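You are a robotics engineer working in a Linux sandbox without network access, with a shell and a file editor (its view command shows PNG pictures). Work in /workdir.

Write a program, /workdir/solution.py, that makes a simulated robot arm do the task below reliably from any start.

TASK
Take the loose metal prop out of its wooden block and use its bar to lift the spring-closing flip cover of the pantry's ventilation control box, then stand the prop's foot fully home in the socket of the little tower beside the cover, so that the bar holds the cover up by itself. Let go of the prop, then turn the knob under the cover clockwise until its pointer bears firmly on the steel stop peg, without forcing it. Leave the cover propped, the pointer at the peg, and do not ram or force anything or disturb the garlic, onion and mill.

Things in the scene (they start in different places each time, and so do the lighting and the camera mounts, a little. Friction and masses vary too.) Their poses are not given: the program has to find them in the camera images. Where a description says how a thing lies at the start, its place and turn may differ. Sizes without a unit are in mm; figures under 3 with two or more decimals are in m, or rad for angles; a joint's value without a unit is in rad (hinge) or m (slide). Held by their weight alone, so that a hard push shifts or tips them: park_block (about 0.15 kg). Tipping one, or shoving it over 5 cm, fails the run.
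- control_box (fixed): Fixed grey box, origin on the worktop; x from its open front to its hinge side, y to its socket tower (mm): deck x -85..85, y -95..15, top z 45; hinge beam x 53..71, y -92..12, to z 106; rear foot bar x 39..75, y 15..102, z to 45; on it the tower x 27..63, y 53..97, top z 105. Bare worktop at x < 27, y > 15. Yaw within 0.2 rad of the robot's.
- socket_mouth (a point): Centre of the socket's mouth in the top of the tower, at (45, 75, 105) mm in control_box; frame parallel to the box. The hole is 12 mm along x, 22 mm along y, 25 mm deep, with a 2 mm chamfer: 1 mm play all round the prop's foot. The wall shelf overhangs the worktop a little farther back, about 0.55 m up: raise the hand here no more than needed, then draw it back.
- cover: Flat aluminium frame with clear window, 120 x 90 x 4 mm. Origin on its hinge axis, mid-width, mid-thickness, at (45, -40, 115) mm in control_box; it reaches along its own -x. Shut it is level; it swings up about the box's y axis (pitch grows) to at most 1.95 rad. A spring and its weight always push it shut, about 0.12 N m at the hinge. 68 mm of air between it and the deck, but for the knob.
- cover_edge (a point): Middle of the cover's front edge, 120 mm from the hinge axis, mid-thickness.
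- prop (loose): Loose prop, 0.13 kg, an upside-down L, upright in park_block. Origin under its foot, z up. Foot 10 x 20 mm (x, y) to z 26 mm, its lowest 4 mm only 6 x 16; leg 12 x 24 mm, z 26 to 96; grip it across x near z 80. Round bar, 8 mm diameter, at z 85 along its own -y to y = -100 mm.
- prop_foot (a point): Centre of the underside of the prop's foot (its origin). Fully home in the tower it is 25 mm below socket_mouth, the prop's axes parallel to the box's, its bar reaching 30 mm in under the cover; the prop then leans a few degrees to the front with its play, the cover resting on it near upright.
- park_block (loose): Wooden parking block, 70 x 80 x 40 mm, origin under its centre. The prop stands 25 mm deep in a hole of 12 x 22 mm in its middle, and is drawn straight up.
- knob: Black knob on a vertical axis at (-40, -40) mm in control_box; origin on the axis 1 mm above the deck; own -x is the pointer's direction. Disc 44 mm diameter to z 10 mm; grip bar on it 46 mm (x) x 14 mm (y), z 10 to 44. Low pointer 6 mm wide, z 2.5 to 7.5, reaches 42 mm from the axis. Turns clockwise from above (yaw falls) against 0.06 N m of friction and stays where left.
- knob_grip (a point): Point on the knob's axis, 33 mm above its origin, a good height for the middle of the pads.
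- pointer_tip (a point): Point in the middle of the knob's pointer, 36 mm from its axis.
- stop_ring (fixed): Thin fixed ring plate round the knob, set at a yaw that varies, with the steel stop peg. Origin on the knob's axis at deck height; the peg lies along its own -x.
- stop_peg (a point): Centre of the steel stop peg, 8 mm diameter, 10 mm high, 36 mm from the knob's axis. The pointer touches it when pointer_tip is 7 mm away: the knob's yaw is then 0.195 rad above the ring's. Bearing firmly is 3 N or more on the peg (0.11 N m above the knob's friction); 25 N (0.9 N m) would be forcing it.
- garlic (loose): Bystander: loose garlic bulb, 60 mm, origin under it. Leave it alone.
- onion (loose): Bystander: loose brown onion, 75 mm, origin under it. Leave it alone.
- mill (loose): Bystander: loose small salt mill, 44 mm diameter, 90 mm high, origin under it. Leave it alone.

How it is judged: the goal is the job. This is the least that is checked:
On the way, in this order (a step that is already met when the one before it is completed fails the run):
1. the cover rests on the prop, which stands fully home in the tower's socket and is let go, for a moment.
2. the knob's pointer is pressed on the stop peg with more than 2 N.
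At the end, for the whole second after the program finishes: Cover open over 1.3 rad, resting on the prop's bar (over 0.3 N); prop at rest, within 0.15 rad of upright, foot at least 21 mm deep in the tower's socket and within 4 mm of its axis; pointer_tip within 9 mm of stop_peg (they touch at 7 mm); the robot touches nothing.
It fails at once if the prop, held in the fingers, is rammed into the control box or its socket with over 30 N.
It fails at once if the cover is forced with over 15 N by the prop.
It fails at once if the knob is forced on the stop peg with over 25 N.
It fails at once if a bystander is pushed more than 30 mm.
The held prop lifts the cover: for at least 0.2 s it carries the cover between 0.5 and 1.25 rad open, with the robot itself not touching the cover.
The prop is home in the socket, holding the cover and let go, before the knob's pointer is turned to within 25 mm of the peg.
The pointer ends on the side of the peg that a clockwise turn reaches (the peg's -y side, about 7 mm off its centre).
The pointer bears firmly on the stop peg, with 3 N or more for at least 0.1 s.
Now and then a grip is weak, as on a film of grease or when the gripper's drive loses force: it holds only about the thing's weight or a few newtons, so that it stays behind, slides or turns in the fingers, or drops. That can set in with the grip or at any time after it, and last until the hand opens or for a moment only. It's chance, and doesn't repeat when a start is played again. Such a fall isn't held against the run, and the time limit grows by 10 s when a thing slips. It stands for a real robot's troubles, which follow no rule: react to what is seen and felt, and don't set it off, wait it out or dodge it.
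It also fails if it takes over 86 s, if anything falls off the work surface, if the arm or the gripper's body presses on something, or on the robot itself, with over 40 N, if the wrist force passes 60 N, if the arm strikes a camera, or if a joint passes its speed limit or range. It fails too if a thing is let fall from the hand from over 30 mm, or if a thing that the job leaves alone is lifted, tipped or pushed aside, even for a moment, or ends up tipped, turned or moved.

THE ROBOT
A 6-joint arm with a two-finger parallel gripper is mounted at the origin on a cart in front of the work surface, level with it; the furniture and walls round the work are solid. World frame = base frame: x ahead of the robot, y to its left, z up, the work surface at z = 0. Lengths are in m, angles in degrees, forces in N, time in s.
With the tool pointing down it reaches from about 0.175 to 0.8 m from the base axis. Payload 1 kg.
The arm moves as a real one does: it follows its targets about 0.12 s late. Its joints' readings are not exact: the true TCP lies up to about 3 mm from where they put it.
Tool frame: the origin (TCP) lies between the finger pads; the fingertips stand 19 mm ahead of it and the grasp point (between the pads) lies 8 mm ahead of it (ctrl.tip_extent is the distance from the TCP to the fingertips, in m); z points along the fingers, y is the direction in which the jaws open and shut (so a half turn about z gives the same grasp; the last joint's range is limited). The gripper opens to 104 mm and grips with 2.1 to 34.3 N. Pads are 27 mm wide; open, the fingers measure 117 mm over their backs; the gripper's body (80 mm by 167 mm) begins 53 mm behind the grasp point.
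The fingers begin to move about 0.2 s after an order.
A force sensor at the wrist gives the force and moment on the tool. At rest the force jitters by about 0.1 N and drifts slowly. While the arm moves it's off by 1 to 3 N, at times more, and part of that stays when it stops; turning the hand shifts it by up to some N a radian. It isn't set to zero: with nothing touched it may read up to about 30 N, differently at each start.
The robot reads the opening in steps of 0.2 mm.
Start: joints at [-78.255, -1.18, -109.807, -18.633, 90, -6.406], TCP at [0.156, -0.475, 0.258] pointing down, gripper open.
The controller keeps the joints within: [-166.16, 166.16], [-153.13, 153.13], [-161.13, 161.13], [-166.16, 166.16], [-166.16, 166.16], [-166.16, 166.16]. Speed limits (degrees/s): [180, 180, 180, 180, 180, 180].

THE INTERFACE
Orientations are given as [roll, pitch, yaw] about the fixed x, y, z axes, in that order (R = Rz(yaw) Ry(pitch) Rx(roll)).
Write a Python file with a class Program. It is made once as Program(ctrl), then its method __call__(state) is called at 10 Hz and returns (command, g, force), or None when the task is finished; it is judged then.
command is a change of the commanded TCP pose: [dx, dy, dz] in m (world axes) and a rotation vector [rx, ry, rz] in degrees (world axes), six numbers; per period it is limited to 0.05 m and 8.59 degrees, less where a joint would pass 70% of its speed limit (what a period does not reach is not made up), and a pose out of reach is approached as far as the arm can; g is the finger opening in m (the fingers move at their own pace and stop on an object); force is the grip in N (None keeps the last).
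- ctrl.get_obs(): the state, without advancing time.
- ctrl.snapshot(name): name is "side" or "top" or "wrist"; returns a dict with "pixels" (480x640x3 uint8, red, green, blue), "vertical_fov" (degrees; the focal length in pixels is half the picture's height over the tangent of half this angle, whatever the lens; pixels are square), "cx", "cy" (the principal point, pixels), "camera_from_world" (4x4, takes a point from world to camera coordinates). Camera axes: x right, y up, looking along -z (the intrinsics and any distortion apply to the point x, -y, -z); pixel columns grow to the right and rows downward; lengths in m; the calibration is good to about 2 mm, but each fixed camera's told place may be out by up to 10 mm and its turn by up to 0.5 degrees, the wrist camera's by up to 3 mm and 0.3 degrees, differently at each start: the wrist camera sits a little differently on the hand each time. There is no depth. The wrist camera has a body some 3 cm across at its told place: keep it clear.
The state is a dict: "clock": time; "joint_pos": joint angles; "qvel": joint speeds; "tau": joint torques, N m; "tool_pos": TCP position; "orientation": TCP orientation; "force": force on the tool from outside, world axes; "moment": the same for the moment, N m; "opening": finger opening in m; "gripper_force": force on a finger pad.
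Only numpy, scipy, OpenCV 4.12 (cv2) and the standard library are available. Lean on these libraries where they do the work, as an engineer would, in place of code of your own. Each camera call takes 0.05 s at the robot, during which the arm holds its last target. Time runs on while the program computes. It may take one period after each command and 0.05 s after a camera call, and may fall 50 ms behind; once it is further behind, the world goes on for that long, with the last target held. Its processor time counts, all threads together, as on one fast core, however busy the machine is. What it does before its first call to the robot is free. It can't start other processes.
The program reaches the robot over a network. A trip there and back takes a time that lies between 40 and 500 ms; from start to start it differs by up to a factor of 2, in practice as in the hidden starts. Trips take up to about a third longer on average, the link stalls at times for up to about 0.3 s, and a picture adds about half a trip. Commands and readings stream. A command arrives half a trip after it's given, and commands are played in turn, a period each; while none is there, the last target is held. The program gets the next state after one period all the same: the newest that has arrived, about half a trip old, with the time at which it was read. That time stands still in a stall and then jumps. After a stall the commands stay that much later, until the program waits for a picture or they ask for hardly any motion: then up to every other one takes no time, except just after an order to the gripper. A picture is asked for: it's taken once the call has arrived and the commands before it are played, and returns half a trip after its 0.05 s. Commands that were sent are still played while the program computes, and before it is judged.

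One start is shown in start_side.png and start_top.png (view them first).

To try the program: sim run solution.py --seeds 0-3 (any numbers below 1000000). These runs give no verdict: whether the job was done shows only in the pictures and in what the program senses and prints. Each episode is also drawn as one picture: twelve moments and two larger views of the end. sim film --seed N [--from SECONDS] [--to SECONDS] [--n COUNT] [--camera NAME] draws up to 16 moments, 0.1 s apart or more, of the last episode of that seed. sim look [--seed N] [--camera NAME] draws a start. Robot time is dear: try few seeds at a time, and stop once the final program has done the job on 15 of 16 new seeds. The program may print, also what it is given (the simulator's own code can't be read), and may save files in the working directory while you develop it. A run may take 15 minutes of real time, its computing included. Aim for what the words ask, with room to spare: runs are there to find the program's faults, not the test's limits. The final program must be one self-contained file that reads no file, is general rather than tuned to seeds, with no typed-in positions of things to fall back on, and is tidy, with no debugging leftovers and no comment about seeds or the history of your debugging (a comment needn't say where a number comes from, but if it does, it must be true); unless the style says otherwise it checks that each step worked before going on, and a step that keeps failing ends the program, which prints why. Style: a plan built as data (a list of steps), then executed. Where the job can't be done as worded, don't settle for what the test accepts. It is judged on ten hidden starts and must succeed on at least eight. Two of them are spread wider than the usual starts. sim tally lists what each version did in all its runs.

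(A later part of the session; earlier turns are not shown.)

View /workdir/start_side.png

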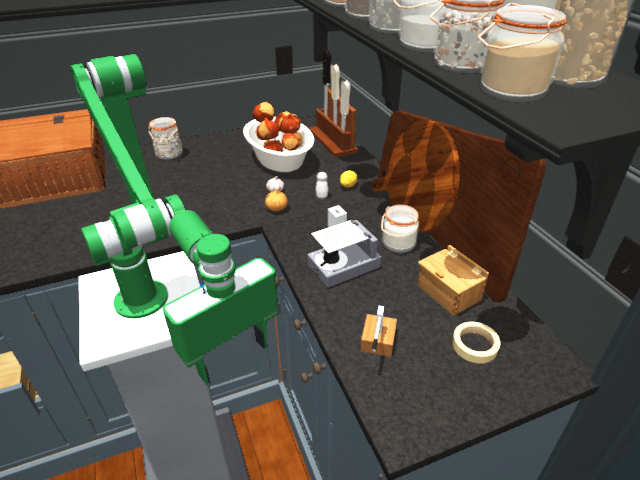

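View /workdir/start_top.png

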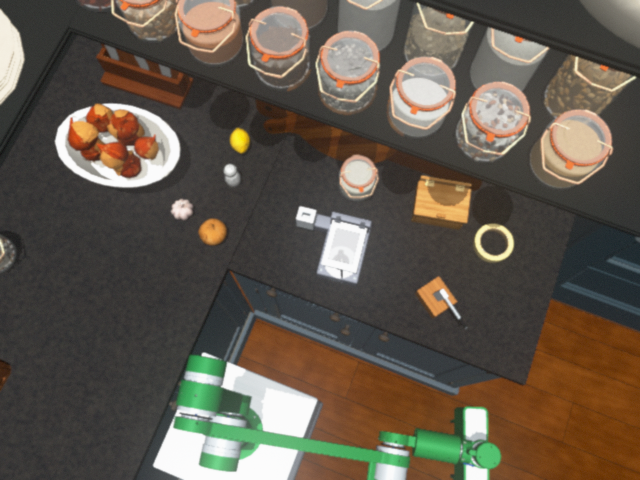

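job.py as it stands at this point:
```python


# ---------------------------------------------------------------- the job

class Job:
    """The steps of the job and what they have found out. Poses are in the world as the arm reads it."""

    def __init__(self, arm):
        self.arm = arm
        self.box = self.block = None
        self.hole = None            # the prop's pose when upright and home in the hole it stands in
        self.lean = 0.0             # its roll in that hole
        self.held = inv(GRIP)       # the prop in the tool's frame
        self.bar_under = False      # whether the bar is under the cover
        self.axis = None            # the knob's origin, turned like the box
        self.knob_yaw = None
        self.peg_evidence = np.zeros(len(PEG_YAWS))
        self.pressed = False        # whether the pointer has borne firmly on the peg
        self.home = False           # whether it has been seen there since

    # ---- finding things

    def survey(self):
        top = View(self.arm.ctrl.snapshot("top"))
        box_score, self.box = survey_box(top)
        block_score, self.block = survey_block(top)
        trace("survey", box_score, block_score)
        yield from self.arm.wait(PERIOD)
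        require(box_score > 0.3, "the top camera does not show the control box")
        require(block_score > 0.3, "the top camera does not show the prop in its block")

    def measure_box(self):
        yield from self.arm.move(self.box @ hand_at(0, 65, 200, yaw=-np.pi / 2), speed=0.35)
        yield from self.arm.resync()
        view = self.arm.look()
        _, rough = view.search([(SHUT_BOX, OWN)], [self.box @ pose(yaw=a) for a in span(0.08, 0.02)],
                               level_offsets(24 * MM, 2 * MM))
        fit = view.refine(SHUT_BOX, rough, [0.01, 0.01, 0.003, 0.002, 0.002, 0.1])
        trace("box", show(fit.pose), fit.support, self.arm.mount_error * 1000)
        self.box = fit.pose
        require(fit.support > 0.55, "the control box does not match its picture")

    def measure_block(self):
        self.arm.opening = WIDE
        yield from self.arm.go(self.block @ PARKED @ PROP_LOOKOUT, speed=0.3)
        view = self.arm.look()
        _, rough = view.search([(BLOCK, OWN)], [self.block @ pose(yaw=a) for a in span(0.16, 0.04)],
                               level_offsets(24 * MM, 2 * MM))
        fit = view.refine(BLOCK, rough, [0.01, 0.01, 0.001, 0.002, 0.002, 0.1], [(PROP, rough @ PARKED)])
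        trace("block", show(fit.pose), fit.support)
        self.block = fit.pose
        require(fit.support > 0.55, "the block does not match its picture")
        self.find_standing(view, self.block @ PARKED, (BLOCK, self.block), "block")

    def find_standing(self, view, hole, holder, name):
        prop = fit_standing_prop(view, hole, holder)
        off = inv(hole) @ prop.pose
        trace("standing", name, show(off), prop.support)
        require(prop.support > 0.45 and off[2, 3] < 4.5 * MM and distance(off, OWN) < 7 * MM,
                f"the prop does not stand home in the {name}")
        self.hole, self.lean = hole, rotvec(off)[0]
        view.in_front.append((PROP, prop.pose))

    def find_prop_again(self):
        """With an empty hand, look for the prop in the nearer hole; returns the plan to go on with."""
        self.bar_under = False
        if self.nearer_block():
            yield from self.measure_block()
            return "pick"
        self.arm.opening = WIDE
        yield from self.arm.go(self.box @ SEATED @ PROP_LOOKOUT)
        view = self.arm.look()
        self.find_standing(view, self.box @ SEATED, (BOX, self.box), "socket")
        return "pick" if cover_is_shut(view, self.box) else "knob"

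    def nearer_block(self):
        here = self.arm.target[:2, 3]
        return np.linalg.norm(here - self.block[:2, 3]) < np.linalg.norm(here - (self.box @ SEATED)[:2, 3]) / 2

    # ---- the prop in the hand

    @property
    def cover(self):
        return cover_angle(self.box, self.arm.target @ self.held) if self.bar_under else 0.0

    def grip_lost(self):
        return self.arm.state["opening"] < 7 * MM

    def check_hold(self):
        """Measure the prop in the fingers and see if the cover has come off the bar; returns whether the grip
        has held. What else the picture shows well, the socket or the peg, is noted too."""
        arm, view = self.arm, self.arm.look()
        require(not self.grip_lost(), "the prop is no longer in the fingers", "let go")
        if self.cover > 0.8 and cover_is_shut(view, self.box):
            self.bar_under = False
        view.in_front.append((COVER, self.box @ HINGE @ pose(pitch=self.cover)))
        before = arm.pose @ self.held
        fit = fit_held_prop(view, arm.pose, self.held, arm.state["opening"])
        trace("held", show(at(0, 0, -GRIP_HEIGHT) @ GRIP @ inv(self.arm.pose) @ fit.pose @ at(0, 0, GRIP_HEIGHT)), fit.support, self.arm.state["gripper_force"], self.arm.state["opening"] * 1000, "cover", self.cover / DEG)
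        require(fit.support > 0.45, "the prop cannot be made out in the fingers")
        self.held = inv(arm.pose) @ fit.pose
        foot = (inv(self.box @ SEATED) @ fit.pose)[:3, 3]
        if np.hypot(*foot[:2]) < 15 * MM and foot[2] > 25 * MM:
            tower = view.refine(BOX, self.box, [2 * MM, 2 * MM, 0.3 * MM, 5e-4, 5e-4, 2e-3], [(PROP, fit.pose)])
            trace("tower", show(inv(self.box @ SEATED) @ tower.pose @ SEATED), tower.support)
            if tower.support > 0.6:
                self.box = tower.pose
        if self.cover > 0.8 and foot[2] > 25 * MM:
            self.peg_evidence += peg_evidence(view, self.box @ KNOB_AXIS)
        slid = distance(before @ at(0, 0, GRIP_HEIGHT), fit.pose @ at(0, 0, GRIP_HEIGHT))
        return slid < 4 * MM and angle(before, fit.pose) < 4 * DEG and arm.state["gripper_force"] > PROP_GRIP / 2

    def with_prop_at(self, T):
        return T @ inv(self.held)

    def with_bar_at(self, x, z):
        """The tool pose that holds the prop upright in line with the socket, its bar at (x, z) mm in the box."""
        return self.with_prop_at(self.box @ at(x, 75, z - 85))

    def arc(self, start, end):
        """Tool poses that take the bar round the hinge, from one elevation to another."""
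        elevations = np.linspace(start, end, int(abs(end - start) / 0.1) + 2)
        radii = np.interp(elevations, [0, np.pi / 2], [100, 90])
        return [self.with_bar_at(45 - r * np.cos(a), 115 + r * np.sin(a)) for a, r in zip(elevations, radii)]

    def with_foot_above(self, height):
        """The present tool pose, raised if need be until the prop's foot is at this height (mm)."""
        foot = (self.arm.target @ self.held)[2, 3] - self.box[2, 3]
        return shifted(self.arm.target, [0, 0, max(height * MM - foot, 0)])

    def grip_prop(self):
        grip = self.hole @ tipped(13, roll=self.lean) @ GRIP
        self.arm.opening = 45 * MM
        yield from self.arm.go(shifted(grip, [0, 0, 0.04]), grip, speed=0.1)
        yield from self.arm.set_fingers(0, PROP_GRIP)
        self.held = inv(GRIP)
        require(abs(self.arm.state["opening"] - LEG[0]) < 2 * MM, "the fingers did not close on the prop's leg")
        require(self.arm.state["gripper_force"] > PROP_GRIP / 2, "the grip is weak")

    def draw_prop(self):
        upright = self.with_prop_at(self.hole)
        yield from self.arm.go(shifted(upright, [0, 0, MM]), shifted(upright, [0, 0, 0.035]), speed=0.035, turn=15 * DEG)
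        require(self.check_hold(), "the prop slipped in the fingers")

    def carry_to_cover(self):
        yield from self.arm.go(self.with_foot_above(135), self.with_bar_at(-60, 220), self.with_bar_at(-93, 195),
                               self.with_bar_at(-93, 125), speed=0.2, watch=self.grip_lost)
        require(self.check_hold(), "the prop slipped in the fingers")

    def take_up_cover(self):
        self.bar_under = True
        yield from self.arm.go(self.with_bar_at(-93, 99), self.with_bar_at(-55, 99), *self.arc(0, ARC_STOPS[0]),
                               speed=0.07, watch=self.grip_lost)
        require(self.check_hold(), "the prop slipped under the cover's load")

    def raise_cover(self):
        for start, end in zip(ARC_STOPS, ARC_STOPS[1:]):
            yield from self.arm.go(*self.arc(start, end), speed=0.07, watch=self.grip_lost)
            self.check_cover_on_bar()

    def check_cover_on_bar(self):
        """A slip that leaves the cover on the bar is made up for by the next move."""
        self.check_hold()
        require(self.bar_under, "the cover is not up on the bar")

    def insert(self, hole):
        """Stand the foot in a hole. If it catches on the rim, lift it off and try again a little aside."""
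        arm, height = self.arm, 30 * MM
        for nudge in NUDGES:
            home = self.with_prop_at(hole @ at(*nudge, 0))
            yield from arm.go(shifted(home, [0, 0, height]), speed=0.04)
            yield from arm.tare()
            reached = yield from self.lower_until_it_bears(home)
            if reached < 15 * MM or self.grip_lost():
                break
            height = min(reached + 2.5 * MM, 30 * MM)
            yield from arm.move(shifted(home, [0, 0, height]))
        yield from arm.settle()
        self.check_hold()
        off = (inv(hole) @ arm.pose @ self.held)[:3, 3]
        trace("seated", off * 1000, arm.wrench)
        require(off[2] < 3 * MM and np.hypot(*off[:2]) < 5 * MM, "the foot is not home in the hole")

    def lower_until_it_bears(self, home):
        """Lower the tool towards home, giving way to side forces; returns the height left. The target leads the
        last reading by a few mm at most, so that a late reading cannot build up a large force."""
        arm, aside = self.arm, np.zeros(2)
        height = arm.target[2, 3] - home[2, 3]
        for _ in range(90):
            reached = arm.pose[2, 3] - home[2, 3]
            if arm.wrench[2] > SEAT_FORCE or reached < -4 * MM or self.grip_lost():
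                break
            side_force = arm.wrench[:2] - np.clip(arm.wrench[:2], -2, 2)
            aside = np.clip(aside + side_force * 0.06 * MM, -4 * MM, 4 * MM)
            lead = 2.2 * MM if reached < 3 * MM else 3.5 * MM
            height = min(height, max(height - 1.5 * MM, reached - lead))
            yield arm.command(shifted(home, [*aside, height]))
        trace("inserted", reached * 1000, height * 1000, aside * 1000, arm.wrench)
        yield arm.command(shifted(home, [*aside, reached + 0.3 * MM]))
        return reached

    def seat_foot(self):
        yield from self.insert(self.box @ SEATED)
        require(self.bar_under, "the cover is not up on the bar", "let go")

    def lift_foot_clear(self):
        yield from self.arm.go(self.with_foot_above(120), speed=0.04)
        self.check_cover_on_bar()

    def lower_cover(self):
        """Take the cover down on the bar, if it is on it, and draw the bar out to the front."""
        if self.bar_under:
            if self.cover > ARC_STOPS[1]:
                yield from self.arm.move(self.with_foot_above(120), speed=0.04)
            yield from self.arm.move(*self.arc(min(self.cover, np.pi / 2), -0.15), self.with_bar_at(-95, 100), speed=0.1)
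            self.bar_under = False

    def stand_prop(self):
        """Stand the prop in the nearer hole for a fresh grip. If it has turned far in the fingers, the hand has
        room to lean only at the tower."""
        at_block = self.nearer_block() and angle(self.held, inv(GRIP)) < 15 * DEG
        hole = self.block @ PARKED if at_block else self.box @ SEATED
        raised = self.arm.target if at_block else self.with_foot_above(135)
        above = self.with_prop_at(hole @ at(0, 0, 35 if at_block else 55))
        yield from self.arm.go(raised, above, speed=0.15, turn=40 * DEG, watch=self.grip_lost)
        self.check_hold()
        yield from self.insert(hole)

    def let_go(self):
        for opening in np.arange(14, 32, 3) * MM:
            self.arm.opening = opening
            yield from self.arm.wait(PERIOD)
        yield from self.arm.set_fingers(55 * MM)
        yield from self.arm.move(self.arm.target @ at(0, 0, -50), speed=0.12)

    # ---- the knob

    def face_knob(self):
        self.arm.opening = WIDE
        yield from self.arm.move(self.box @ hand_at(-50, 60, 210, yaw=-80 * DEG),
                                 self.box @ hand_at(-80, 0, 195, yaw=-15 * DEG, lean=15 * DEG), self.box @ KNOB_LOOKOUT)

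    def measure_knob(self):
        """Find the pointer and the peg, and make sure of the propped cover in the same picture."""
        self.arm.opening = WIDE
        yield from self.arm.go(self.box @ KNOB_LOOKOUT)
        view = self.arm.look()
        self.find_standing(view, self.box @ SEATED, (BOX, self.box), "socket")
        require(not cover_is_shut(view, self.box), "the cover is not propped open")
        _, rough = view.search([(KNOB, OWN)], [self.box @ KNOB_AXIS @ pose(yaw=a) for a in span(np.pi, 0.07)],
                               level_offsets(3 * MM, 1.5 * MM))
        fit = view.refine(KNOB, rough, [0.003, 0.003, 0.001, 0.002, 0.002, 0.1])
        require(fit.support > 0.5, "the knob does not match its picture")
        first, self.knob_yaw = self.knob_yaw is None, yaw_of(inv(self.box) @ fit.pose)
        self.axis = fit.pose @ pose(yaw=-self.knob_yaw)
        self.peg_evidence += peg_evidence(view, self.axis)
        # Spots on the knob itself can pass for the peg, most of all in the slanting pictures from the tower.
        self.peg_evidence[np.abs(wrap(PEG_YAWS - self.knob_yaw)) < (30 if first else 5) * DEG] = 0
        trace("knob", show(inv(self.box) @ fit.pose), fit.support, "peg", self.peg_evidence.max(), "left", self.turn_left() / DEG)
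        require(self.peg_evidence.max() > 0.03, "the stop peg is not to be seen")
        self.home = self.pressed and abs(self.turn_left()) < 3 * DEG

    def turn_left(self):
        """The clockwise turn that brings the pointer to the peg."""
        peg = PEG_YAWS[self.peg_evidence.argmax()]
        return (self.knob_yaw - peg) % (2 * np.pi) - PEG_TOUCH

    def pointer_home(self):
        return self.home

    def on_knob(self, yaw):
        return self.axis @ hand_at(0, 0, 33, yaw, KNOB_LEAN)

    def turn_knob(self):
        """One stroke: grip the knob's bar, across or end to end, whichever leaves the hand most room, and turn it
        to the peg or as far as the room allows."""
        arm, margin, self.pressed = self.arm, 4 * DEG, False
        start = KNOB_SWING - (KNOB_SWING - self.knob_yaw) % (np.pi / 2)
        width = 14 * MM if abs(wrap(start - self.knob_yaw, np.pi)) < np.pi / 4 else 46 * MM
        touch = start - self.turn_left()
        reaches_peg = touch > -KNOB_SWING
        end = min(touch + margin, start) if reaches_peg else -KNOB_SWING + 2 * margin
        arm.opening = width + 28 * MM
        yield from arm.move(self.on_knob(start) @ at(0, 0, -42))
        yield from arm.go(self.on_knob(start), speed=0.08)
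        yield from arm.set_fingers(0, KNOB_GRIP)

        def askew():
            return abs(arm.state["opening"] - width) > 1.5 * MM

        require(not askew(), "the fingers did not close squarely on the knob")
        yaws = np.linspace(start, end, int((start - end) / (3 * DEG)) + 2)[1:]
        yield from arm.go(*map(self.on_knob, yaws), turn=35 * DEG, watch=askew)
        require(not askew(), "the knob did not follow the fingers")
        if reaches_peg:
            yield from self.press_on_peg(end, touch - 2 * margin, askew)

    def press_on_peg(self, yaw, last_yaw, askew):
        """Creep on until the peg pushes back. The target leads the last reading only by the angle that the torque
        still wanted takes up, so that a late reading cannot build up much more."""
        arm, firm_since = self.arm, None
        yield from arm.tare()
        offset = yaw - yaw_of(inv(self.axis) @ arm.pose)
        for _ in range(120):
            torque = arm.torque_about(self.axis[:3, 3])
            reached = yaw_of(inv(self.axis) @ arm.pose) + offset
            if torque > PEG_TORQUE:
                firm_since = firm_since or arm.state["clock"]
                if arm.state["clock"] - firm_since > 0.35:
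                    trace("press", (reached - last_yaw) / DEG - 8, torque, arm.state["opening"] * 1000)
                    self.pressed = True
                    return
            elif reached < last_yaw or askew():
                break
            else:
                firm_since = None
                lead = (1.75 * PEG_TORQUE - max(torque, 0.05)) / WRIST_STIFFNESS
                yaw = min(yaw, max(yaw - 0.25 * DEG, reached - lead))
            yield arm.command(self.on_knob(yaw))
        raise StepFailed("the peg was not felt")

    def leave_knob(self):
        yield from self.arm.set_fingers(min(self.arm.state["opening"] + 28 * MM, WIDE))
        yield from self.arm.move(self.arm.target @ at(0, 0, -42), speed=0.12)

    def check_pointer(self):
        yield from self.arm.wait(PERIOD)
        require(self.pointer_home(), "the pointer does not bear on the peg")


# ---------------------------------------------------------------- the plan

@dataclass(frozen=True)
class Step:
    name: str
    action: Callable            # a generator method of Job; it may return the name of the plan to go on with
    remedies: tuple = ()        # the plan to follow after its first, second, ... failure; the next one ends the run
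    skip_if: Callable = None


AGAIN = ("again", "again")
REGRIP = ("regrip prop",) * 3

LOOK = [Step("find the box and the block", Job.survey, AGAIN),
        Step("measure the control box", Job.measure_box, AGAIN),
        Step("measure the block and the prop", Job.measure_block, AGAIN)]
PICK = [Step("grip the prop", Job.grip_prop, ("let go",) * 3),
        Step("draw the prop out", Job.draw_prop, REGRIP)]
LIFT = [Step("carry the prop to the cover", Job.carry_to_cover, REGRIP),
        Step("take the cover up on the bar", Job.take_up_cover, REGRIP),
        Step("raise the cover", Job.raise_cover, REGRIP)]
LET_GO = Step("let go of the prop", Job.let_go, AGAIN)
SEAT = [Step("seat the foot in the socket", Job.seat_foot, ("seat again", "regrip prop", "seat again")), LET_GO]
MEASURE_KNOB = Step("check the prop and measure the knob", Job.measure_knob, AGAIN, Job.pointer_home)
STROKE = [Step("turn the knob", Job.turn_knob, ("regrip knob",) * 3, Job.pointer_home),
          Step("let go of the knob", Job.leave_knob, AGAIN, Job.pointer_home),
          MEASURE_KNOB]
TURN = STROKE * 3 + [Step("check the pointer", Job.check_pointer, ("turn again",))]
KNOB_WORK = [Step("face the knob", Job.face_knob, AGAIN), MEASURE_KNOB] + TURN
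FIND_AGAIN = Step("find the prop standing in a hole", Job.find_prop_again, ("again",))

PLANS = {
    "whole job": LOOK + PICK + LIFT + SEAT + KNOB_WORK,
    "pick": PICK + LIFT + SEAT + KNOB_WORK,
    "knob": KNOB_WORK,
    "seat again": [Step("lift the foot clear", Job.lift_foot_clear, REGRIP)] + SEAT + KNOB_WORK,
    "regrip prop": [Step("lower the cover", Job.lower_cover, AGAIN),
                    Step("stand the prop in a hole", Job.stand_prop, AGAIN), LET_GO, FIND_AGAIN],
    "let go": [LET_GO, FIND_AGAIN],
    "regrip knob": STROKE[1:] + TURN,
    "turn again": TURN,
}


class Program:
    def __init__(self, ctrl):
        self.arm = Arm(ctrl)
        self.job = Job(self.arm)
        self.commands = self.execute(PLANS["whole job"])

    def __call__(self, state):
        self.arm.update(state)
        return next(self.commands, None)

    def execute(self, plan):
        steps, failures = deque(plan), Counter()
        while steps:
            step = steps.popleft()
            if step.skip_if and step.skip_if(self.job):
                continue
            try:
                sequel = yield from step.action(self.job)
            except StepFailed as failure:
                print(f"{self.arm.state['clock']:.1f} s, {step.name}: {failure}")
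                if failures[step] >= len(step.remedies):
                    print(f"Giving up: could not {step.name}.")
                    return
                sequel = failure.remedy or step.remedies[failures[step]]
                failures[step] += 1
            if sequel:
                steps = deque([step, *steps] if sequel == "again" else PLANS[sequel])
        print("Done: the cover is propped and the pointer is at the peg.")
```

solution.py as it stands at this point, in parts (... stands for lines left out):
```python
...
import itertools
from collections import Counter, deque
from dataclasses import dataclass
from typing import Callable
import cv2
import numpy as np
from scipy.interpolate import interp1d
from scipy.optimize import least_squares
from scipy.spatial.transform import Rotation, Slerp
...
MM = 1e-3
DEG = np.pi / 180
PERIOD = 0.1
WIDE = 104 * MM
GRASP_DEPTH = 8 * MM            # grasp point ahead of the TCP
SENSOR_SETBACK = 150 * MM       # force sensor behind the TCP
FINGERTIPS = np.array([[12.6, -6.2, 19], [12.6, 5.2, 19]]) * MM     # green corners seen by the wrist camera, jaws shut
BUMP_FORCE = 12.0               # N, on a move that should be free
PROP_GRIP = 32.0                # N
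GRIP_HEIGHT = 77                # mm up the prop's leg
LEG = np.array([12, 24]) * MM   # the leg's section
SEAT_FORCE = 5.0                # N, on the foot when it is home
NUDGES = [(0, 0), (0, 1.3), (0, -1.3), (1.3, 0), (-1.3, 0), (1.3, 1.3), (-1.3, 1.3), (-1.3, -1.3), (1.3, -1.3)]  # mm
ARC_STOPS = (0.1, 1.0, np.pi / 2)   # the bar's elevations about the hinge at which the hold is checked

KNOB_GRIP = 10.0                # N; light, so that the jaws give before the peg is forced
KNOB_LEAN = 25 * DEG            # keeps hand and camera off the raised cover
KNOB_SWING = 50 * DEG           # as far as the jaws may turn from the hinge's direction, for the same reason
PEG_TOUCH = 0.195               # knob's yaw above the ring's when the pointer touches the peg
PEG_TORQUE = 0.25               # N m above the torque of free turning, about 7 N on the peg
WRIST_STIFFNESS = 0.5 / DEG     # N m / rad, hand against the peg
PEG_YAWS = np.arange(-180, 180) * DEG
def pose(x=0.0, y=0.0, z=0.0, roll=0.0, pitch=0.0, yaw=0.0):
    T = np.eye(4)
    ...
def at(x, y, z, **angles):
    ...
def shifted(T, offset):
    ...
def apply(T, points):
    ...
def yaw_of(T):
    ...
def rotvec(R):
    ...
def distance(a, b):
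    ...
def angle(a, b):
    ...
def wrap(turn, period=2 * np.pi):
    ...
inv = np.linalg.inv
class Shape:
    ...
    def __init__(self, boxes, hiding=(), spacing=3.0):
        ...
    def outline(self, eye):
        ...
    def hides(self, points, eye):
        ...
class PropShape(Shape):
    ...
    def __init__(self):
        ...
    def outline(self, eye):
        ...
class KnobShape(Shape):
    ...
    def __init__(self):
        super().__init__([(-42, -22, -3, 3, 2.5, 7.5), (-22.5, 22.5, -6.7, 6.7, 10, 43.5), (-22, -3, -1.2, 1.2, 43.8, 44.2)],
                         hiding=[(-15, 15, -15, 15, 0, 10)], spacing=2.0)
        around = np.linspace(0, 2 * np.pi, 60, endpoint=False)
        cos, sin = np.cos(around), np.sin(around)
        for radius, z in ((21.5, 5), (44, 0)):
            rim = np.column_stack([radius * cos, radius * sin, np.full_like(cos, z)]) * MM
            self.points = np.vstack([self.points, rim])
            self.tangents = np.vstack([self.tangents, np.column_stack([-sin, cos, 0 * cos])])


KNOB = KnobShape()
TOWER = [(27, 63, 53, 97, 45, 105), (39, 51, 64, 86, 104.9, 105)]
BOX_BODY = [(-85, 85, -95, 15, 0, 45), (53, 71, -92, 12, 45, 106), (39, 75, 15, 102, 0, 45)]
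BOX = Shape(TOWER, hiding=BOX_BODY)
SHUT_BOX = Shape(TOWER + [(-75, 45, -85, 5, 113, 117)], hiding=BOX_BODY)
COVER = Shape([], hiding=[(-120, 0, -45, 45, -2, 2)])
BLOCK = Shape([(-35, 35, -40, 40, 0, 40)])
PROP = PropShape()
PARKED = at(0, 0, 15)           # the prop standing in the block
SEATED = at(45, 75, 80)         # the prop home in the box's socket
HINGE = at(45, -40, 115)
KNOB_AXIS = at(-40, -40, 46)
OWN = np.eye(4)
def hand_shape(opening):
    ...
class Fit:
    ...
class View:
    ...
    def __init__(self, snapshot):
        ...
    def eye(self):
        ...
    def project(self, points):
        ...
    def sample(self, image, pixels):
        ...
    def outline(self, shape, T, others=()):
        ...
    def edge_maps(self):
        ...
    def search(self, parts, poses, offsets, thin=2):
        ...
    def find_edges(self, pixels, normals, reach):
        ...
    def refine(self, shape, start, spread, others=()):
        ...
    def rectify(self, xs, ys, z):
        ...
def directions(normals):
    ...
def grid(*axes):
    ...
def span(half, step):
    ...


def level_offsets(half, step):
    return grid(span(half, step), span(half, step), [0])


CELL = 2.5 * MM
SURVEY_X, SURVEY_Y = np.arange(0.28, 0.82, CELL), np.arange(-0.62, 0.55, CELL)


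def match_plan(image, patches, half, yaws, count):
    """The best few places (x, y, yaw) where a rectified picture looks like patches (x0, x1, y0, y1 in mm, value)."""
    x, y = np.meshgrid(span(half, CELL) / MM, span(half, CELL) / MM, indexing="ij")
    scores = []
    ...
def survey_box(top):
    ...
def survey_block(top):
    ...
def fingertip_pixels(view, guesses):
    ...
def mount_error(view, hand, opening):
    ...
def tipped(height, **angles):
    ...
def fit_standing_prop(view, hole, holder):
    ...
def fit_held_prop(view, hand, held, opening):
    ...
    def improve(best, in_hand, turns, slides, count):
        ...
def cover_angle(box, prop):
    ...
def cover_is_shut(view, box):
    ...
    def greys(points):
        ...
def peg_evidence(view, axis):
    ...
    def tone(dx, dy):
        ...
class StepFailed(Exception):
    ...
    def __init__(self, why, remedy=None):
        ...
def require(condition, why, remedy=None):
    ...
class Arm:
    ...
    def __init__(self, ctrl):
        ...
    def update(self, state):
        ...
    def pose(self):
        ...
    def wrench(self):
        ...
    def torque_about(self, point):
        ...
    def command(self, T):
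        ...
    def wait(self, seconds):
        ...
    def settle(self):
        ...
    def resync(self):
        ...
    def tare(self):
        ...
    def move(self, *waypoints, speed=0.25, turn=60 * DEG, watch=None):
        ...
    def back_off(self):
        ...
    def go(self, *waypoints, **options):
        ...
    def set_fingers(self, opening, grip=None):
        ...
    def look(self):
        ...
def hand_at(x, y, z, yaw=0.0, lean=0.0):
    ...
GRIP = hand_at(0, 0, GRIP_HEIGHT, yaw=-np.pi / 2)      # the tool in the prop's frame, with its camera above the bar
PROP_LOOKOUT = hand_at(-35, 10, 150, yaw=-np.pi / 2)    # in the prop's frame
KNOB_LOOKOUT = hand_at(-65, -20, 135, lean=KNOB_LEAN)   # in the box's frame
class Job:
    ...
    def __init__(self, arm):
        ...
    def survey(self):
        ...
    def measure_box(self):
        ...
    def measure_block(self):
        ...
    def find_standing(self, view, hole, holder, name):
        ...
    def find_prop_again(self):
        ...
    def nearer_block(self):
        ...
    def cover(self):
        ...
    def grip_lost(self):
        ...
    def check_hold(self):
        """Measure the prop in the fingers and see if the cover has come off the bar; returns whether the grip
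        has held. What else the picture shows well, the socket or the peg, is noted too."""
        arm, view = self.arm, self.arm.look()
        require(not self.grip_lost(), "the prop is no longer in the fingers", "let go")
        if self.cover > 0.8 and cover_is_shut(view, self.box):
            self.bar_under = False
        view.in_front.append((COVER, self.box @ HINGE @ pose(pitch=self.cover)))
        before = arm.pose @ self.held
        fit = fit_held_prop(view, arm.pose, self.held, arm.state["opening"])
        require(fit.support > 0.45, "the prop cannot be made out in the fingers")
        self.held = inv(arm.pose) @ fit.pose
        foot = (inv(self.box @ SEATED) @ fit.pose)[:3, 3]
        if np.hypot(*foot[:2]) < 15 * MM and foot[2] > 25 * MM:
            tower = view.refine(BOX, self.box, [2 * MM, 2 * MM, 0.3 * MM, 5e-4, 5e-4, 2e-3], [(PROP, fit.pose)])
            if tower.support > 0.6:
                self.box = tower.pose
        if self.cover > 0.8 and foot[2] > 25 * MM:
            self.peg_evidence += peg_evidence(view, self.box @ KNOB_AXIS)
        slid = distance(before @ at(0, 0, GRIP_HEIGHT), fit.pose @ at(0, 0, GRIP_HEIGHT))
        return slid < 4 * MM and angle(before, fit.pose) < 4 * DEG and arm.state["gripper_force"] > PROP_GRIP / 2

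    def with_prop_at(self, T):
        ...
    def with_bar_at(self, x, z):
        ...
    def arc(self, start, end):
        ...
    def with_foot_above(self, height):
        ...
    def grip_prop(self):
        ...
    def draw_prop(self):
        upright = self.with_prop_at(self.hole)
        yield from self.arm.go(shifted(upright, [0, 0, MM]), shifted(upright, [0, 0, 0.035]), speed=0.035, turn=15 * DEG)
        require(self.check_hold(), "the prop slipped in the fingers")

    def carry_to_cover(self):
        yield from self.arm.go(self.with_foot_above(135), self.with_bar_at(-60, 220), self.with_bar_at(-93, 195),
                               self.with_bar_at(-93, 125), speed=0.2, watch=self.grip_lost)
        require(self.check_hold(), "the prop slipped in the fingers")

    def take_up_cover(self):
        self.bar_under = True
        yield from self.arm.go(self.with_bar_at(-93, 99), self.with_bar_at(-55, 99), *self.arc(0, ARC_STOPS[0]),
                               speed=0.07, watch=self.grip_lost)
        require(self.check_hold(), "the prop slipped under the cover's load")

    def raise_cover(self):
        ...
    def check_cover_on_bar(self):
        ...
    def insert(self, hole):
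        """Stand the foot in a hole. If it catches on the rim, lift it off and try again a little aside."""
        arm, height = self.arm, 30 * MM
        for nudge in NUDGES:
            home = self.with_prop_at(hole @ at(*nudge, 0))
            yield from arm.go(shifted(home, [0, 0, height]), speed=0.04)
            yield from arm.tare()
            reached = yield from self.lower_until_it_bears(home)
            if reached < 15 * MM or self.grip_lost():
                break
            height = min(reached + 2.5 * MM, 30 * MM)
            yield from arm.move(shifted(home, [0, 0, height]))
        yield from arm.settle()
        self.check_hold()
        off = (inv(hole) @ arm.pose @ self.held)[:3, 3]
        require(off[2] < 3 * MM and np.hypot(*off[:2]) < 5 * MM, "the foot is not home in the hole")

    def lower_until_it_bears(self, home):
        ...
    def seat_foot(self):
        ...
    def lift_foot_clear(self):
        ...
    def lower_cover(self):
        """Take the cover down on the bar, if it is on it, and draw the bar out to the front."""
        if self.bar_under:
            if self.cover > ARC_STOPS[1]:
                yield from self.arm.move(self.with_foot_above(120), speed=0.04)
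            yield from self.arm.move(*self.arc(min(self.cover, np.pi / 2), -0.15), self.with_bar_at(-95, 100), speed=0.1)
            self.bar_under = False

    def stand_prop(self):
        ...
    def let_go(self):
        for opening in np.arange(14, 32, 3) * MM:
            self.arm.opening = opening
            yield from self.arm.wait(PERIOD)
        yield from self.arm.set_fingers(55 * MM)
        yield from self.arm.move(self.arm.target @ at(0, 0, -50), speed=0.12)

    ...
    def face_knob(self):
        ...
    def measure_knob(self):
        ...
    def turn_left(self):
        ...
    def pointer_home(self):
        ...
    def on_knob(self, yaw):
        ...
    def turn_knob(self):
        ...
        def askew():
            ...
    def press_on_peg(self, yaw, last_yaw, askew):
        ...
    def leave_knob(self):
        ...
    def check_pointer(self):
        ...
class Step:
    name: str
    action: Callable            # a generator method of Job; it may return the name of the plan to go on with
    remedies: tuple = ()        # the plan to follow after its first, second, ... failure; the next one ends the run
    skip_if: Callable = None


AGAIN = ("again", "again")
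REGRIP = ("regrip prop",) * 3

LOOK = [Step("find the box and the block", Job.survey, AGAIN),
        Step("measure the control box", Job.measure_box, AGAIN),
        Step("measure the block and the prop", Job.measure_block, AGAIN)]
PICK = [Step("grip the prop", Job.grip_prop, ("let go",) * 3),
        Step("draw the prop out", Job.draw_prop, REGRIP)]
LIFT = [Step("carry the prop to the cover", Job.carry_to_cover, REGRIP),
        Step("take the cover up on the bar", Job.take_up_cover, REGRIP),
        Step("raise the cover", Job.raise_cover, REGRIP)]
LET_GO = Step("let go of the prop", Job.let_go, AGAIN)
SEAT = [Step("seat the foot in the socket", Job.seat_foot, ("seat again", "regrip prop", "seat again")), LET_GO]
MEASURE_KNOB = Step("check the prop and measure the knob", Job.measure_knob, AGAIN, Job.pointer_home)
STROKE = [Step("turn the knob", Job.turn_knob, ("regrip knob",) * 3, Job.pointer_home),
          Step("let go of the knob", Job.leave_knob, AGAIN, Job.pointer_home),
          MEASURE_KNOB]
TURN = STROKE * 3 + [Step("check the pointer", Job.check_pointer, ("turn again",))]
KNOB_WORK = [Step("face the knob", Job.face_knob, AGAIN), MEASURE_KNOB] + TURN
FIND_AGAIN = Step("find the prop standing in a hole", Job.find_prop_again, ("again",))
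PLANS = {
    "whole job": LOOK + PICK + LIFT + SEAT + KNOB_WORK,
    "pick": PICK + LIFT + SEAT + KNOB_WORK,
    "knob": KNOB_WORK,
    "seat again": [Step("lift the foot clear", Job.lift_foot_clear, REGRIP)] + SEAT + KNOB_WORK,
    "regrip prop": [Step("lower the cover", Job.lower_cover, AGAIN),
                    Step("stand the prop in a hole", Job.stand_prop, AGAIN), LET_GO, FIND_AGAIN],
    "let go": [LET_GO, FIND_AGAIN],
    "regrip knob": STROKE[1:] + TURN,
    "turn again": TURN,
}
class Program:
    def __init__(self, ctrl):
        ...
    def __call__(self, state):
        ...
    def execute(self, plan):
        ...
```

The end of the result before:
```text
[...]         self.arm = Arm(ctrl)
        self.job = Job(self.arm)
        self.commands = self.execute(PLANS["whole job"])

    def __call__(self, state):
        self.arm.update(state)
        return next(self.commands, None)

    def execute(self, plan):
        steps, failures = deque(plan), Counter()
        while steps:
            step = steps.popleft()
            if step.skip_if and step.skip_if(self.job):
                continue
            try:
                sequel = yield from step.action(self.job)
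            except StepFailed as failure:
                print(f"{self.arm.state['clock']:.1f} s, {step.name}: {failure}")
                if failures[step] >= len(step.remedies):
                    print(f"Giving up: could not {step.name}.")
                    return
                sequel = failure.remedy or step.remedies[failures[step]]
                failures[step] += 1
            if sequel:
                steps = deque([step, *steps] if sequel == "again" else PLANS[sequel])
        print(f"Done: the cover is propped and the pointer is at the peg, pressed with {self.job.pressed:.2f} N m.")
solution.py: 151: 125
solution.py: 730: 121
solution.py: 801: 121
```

```bash
cd /workdir; python3 - <<'E'
s=open('solution.py').read()
def rep(a,b):
    global s
    assert s.count(a)==1,a
    s=s.replace(a,b)
rep("# N; light, so that the jaws give before the peg is forced","# N")
rep('''returns whether the grip
        has held. What else the picture shows well, the socket or the peg, is noted too."""''','''returns whether the prop
        has kept its place. What else the picture shows well, the socket or the peg, is noted too."""''')
rep(''' < 4 * DEG and arm.state["gripper_force"] > PROP_GRIP / 2
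''',''' < 4 * DEG

    def require_firm_hold(self):
        require(self.check_hold(), "the prop slipped in the fingers")
        require(self.arm.state["gripper_force"] > PROP_GRIP / 2, "the grip is weak")
''')
rep('''        yield from self.arm.go(shifted(upright, [0, 0, MM]), shifted(upright, [0, 0, 0.035]), speed=0.035, turn=15 * DEG)
        require(self.check_hold(), "the prop slipped in the fingers")''','''        yield from self.arm.go(shifted(upright, [0, 0, MM]), shifted(upright, [0, 0, 35 * MM]),
                               speed=0.035, turn=15 * DEG)
        self.require_firm_hold()''')
rep('''watch=self.grip_lost)
        require(self.check_hold(), "the prop slipped in the fingers")''','''watch=self.grip_lost)
        self.require_firm_hold()''')
rep('''require(self.check_hold(), "the prop slipped under the cover's load")''',"self.require_firm_hold()")
rep('''            yield from arm.move(shifted(home, [0, 0, height]))
''','''            yield from arm.move(shifted(home, [0, 0, height]))
            if nudge == NUDGES[0]:
                yield from arm.settle()
                require(self.check_hold(), "the prop slipped on its way into the hole")
''')
rep('''(-22.5, 22.5, -6.7, 6.7, 10, 43.5), (-22, -3, -1.2, 1.2, 43.8, 44.2)],
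                         hiding=''','''(-22.5, 22.5, -6.7, 6.7, 10, 43.5),
                          (-22, -3, -1.2, 1.2, 43.8, 44.2)], hiding=''')
rep('''-0.15), self.with_bar_at(-95, 100), speed=0.1)''','''-0.15), self.with_bar_at(-95, 100),
                                     speed=0.1)''')
rep('''"let go")
        if self.cover > 0.8 and cover_is_shut''','''"let go")
        raised = self.cover > 0.8       # far enough to uncover the knob
        if raised and cover_is_shut''')
rep("if self.cover > 0.8 and foot[2]","if raised and self.bar_under and foot[2]")
rep('''        for opening in np.arange(14, 32, 3) * MM:''','''        """Open slowly at first, so that the prop settles gently under the cover's load, then draw back."""
        for opening in np.arange(14, 32, 3) * MM:''')
rep('''        self.pressed = False''' if 0 else "SURVEY_X, SURVEY_Y = np.arange(0.28, 0.82, CELL), np.arange(-0.62, 0.55, CELL)","SURVEY_X, SURVEY_Y = np.arange(0.28, 0.82, CELL), np.arange(-0.62, 0.55, CELL)      # the area searched")
rep('AGAIN = ("again", "again")','AGAIN = ("again", "again")      # "again" repeats the step and keeps the rest of the plan')
open('solution.py','w').write(s)
E
awk 'length>120' solution.py; grep -n "trace\|show(" solution.py; sim run solution.py --seeds 200-207
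```

```text
seed 200: ran (51.36 s, 1.65 s of it while the program computed)
  peaks (forces smoothed over 0.04 s; joint_speed as a share of its limit): {'wrist_N': 7.73, 'joint_speed': 0.57}
  printed:
    Done: the cover is propped and the pointer is at the peg, pressed with 0.36 N m.
seed 201: ran (49.33 s, 1.71 s of it while the program computed)
  peaks (forces smoothed over 0.04 s; joint_speed as a share of its limit): {'wrist_N': 8.71, 'joint_speed': 0.52}
  printed:
    Done: the cover is propped and the pointer is at the peg, pressed with 0.49 N m.
seed 202: ran (49.91 s, 1.45 s of it while the program computed)
  peaks (forces smoothed over 0.04 s; joint_speed as a share of its limit): {'wrist_N': 8.75, 'joint_speed': 0.5}
  printed:
    Done: the cover is propped and the pointer is at the peg, pressed with 0.53 N m.
seed 203: ran (51.02 s, 1.82 s of it while the program computed)
  peaks (forces smoothed over 0.04 s; joint_speed as a share of its limit): {'wrist_N': 8.08, 'joint_speed': 0.54}
  printed:
    Done: the cover is propped and the pointer is at the peg, pressed with 0.57 N m.
seed 204: ran (49.3 s, 1.63 s of it while the program computed)
  peaks (forces smoothed over 0.04 s; joint_speed as a share of its limit): {'wrist_N': 7.59, 'joint_speed': 0.56}
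  printed:
    Done: the cover is propped and the pointer is at the peg, pressed with 0.48 N m.
seed 205: ran (50.92 s, 1.65 s of it while the program computed)
  peaks (forces smoothed over 0.04 s; joint_speed as a share of its limit): {'wrist_N': 6.73, 'joint_speed': 0.56}
  printed:
    Done: the cover is propped and the pointer is at the peg, pressed with 0.42 N m.
seed 206: ran (50.18 s, 1.89 s of it while the program computed)
  peaks (forces smoothed over 0.04 s; joint_speed as a share of its limit): {'wrist_N': 6.93, 'joint_speed': 0.55}
  printed:
    Done: the cover is propped and the pointer is at the peg, pressed with 0.49 N m.
seed 207: ran (50.01 s, 1.68 s of it while the program computed)
  peaks (forces smoothed over 0.04 s; joint_speed as a share of its limit): {'wrist_N': 8.37, 'joint_speed': 0.57}
  printed:
    Done: the cover is propped and the pointer is at the peg, pressed with 0.30 N m.
seed 200 drawn, picture: /workdir/pics/film_42_200.png
seed 201 drawn, picture: /workdir/pics/film_42_201.png
seed 202 drawn, picture: /workdir/pics/film_42_202.png
seed 203 drawn, picture: /workdir/pics/film_42_203.png
seed 204 drawn, picture: /workdir/pics/film_42_204.png
seed 205 drawn, picture: /workdir/pics/film_42_205.png
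seed 206 drawn, picture: /workdir/pics/film_42_206.png
seed 207 drawn, picture: /workdir/pics/film_42_207.png
8 run
```

```bash
cd /workdir; sim run solution.py --seeds 208-215 | grep -v "drawn\|printed"; sim tally | tail -4; python3 -c "
import cv2,numpy as np,glob
ims=[cv2.resize(cv2.imread(glob.glob('pics/film_*_%d.png'%s)[0])[675:1050,0:500],None,fx=1,fy=1) for s in range(200,216)]
cv2.imwrite('m.png',np.vstack([np.hstack(ims[i:i+4]) for i in range(0,16,4)]))"
```

View /workdir/m.png

```text
seed 208: ran (51.07 s, 1.93 s of it while the program computed)
  peaks (forces smoothed over 0.04 s; joint_speed as a share of its limit): {'wrist_N': 7.66, 'joint_speed': 0.52}
    Done: the cover is propped and the pointer is at the peg, pressed with 0.38 N m.
seed 209: ran (49.74 s, 1.46 s of it while the program computed)
  peaks (forces smoothed over 0.04 s; joint_speed as a share of its limit): {'wrist_N': 8.02, 'joint_speed': 0.56}
    Done: the cover is propped and the pointer is at the peg, pressed with 0.48 N m.
seed 210: ran (50.76 s, 1.46 s of it while the program computed)
  peaks (forces smoothed over 0.04 s; joint_speed as a share of its limit): {'wrist_N': 7.47, 'joint_speed': 0.55}
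    Done: the cover is propped and the pointer is at the peg, pressed with 0.46 N m.
seed 211: ran (51.23 s, 1.67 s of it while the program computed)
  peaks (forces smoothed over 0.04 s; joint_speed as a share of its limit): {'wrist_N': 9.25, 'joint_speed': 0.57}
    Done: the cover is propped and the pointer is at the peg, pressed with 0.56 N m.
seed 212: ran (51.46 s, 1.46 s of it while the program computed)
  peaks (forces smoothed over 0.04 s; joint_speed as a share of its limit): {'wrist_N': 8.67, 'joint_speed': 0.51}
    Done: the cover is propped and the pointer is at the peg, pressed with 0.54 N m.
seed 213: ran (62.74 s, 2.05 s of it while the program computed)
  peaks (forces smoothed over 0.04 s; joint_speed as a share of its limit): {'wrist_N': 7.9, 'joint_speed': 0.55}
    10.5 s, draw the prop out: the prop slipped in the fingers
    Done: the cover is propped and the pointer is at the peg, pressed with 0.57 N m.
seed 214: ran (51.18 s, 1.5 s of it while the program computed)
  peaks (forces smoothed over 0.04 s; joint_speed as a share of its limit): {'wrist_N': 8.03, 'joint_speed': 0.54}
    Done: the cover is propped and the pointer is at the peg, pressed with 0.49 N m.
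seed 215: ran (70.76 s, 2.08 s of it while the program computed)
  peaks (forces smoothed over 0.04 s; joint_speed as a share of its limit): {'wrist_N': 8.61, 'joint_speed': 0.53}
    16.9 s, take the cover up on the bar: the prop slipped in the fingers
    Done: the cover is propped and the pointer is at the peg, pressed with 0.49 N m.
8 run
version 22, f1.py: 1 runs, on seeds 20; peak wrist force 9 N, highest fall 0 mm, largest shift of a thing to be left alone 1 mm
version 23, f1.py: 1 runs, on seeds 17; peak wrist force 10 N, highest fall 0 mm, largest shift of a thing to be left alone 2 mm
version 24, f2.py: 1 runs, on seeds 22; peak wrist force 14 N, highest fall 0 mm, largest shift of a thing to be left alone 1 mm
version 25, solution.py as it stands: 16 runs, on seeds 200-215; peak wrist force 9 N, highest fall 0 mm, largest shift of a thing to be left alone 2 mm
```

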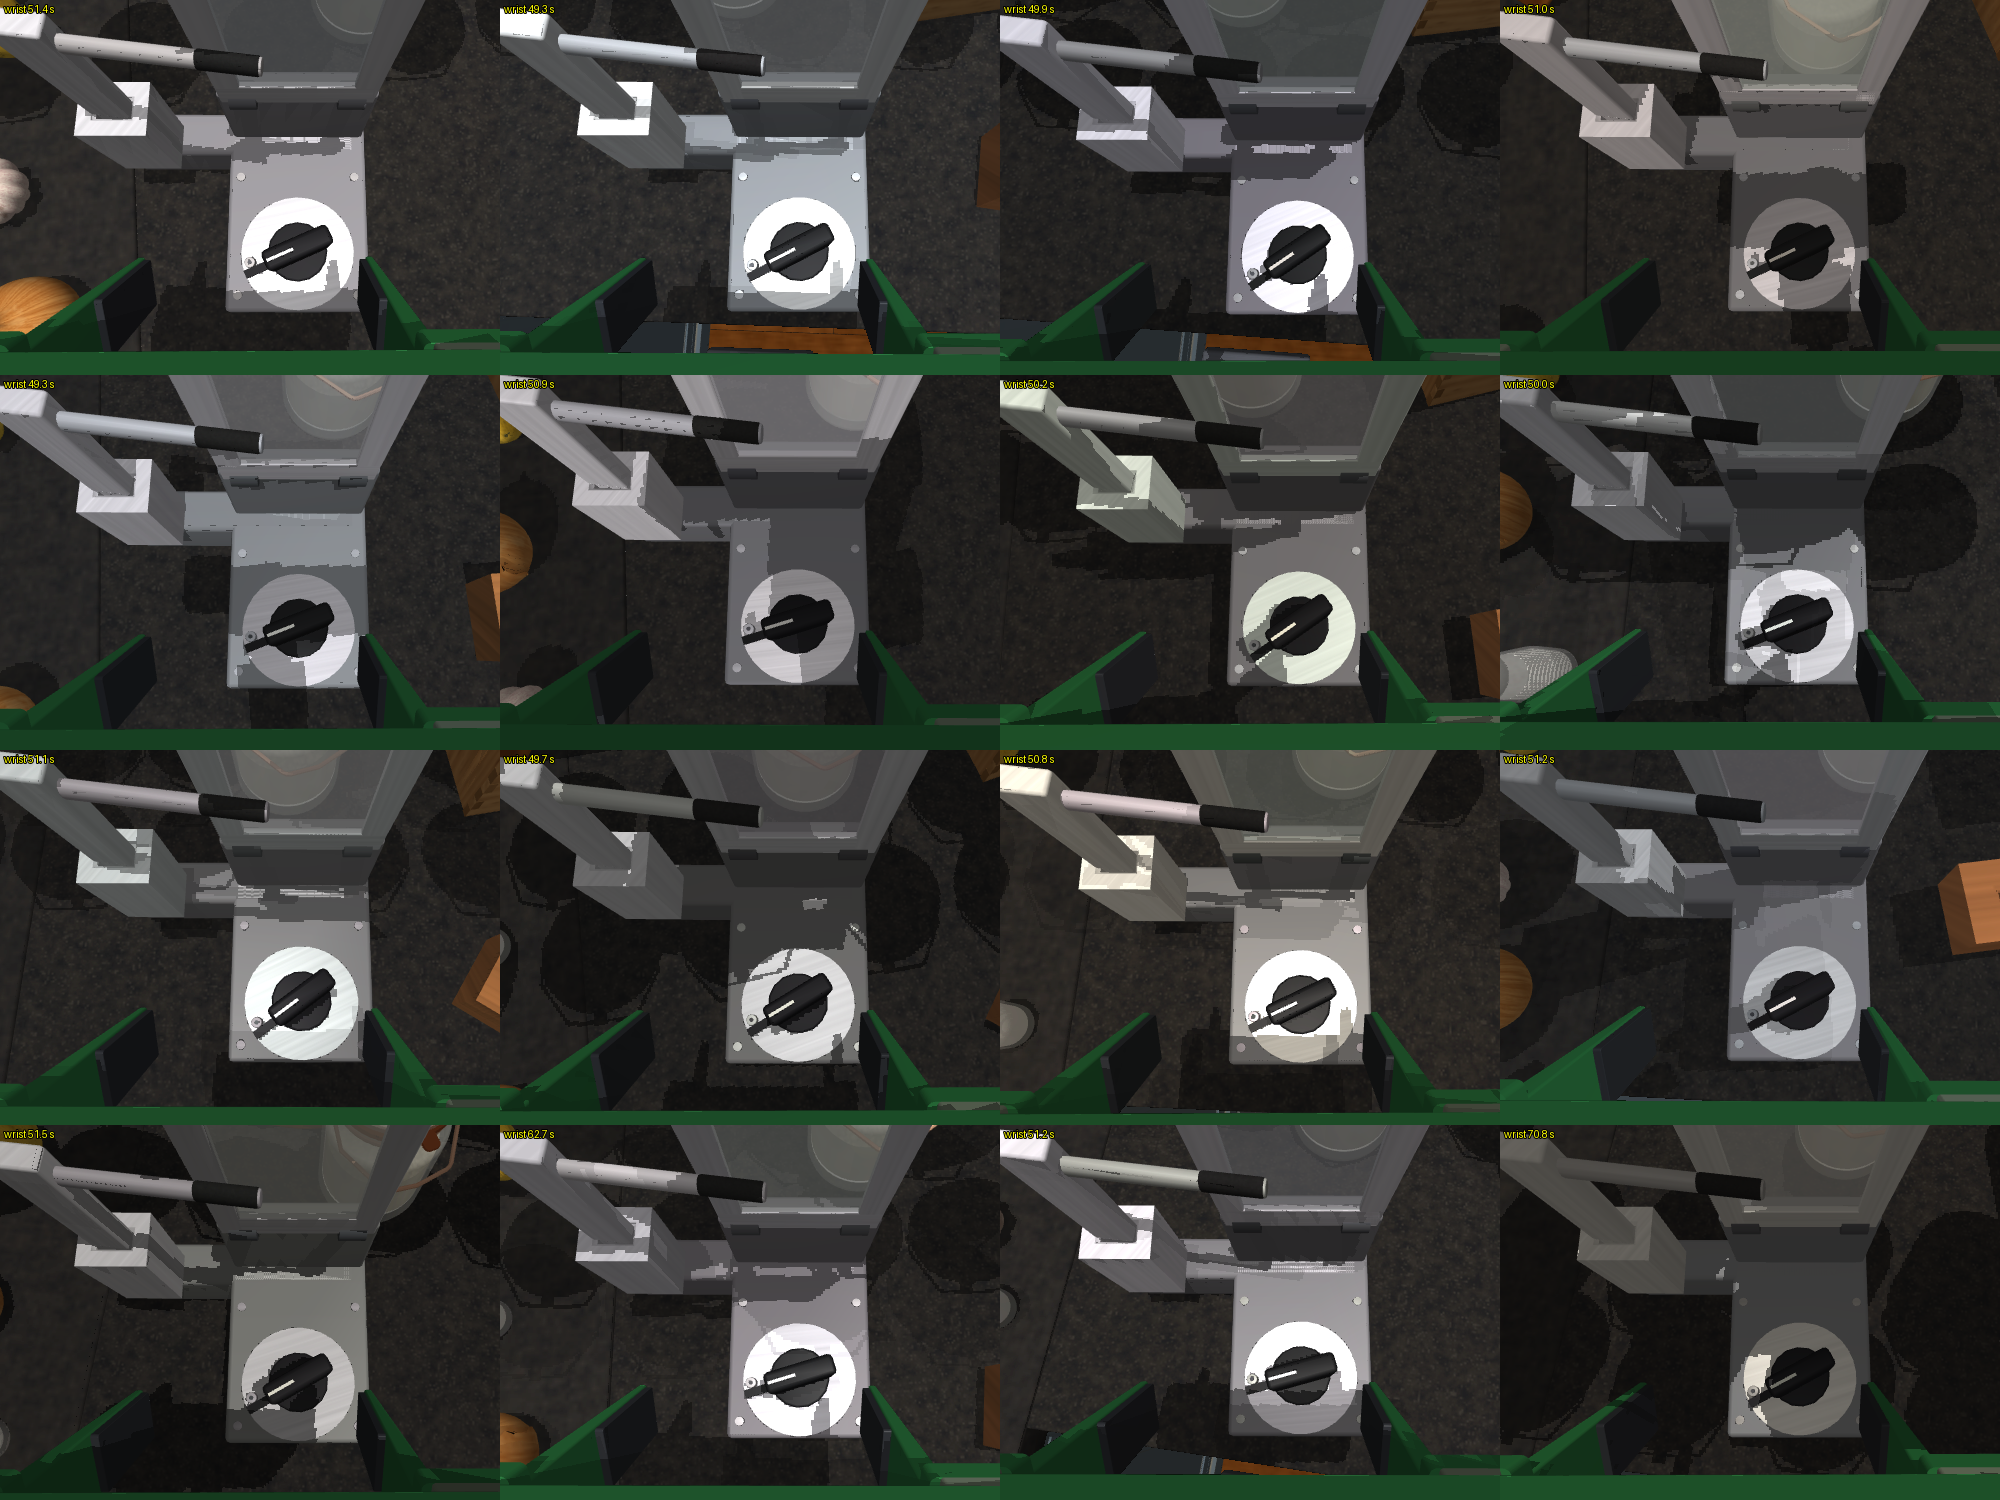

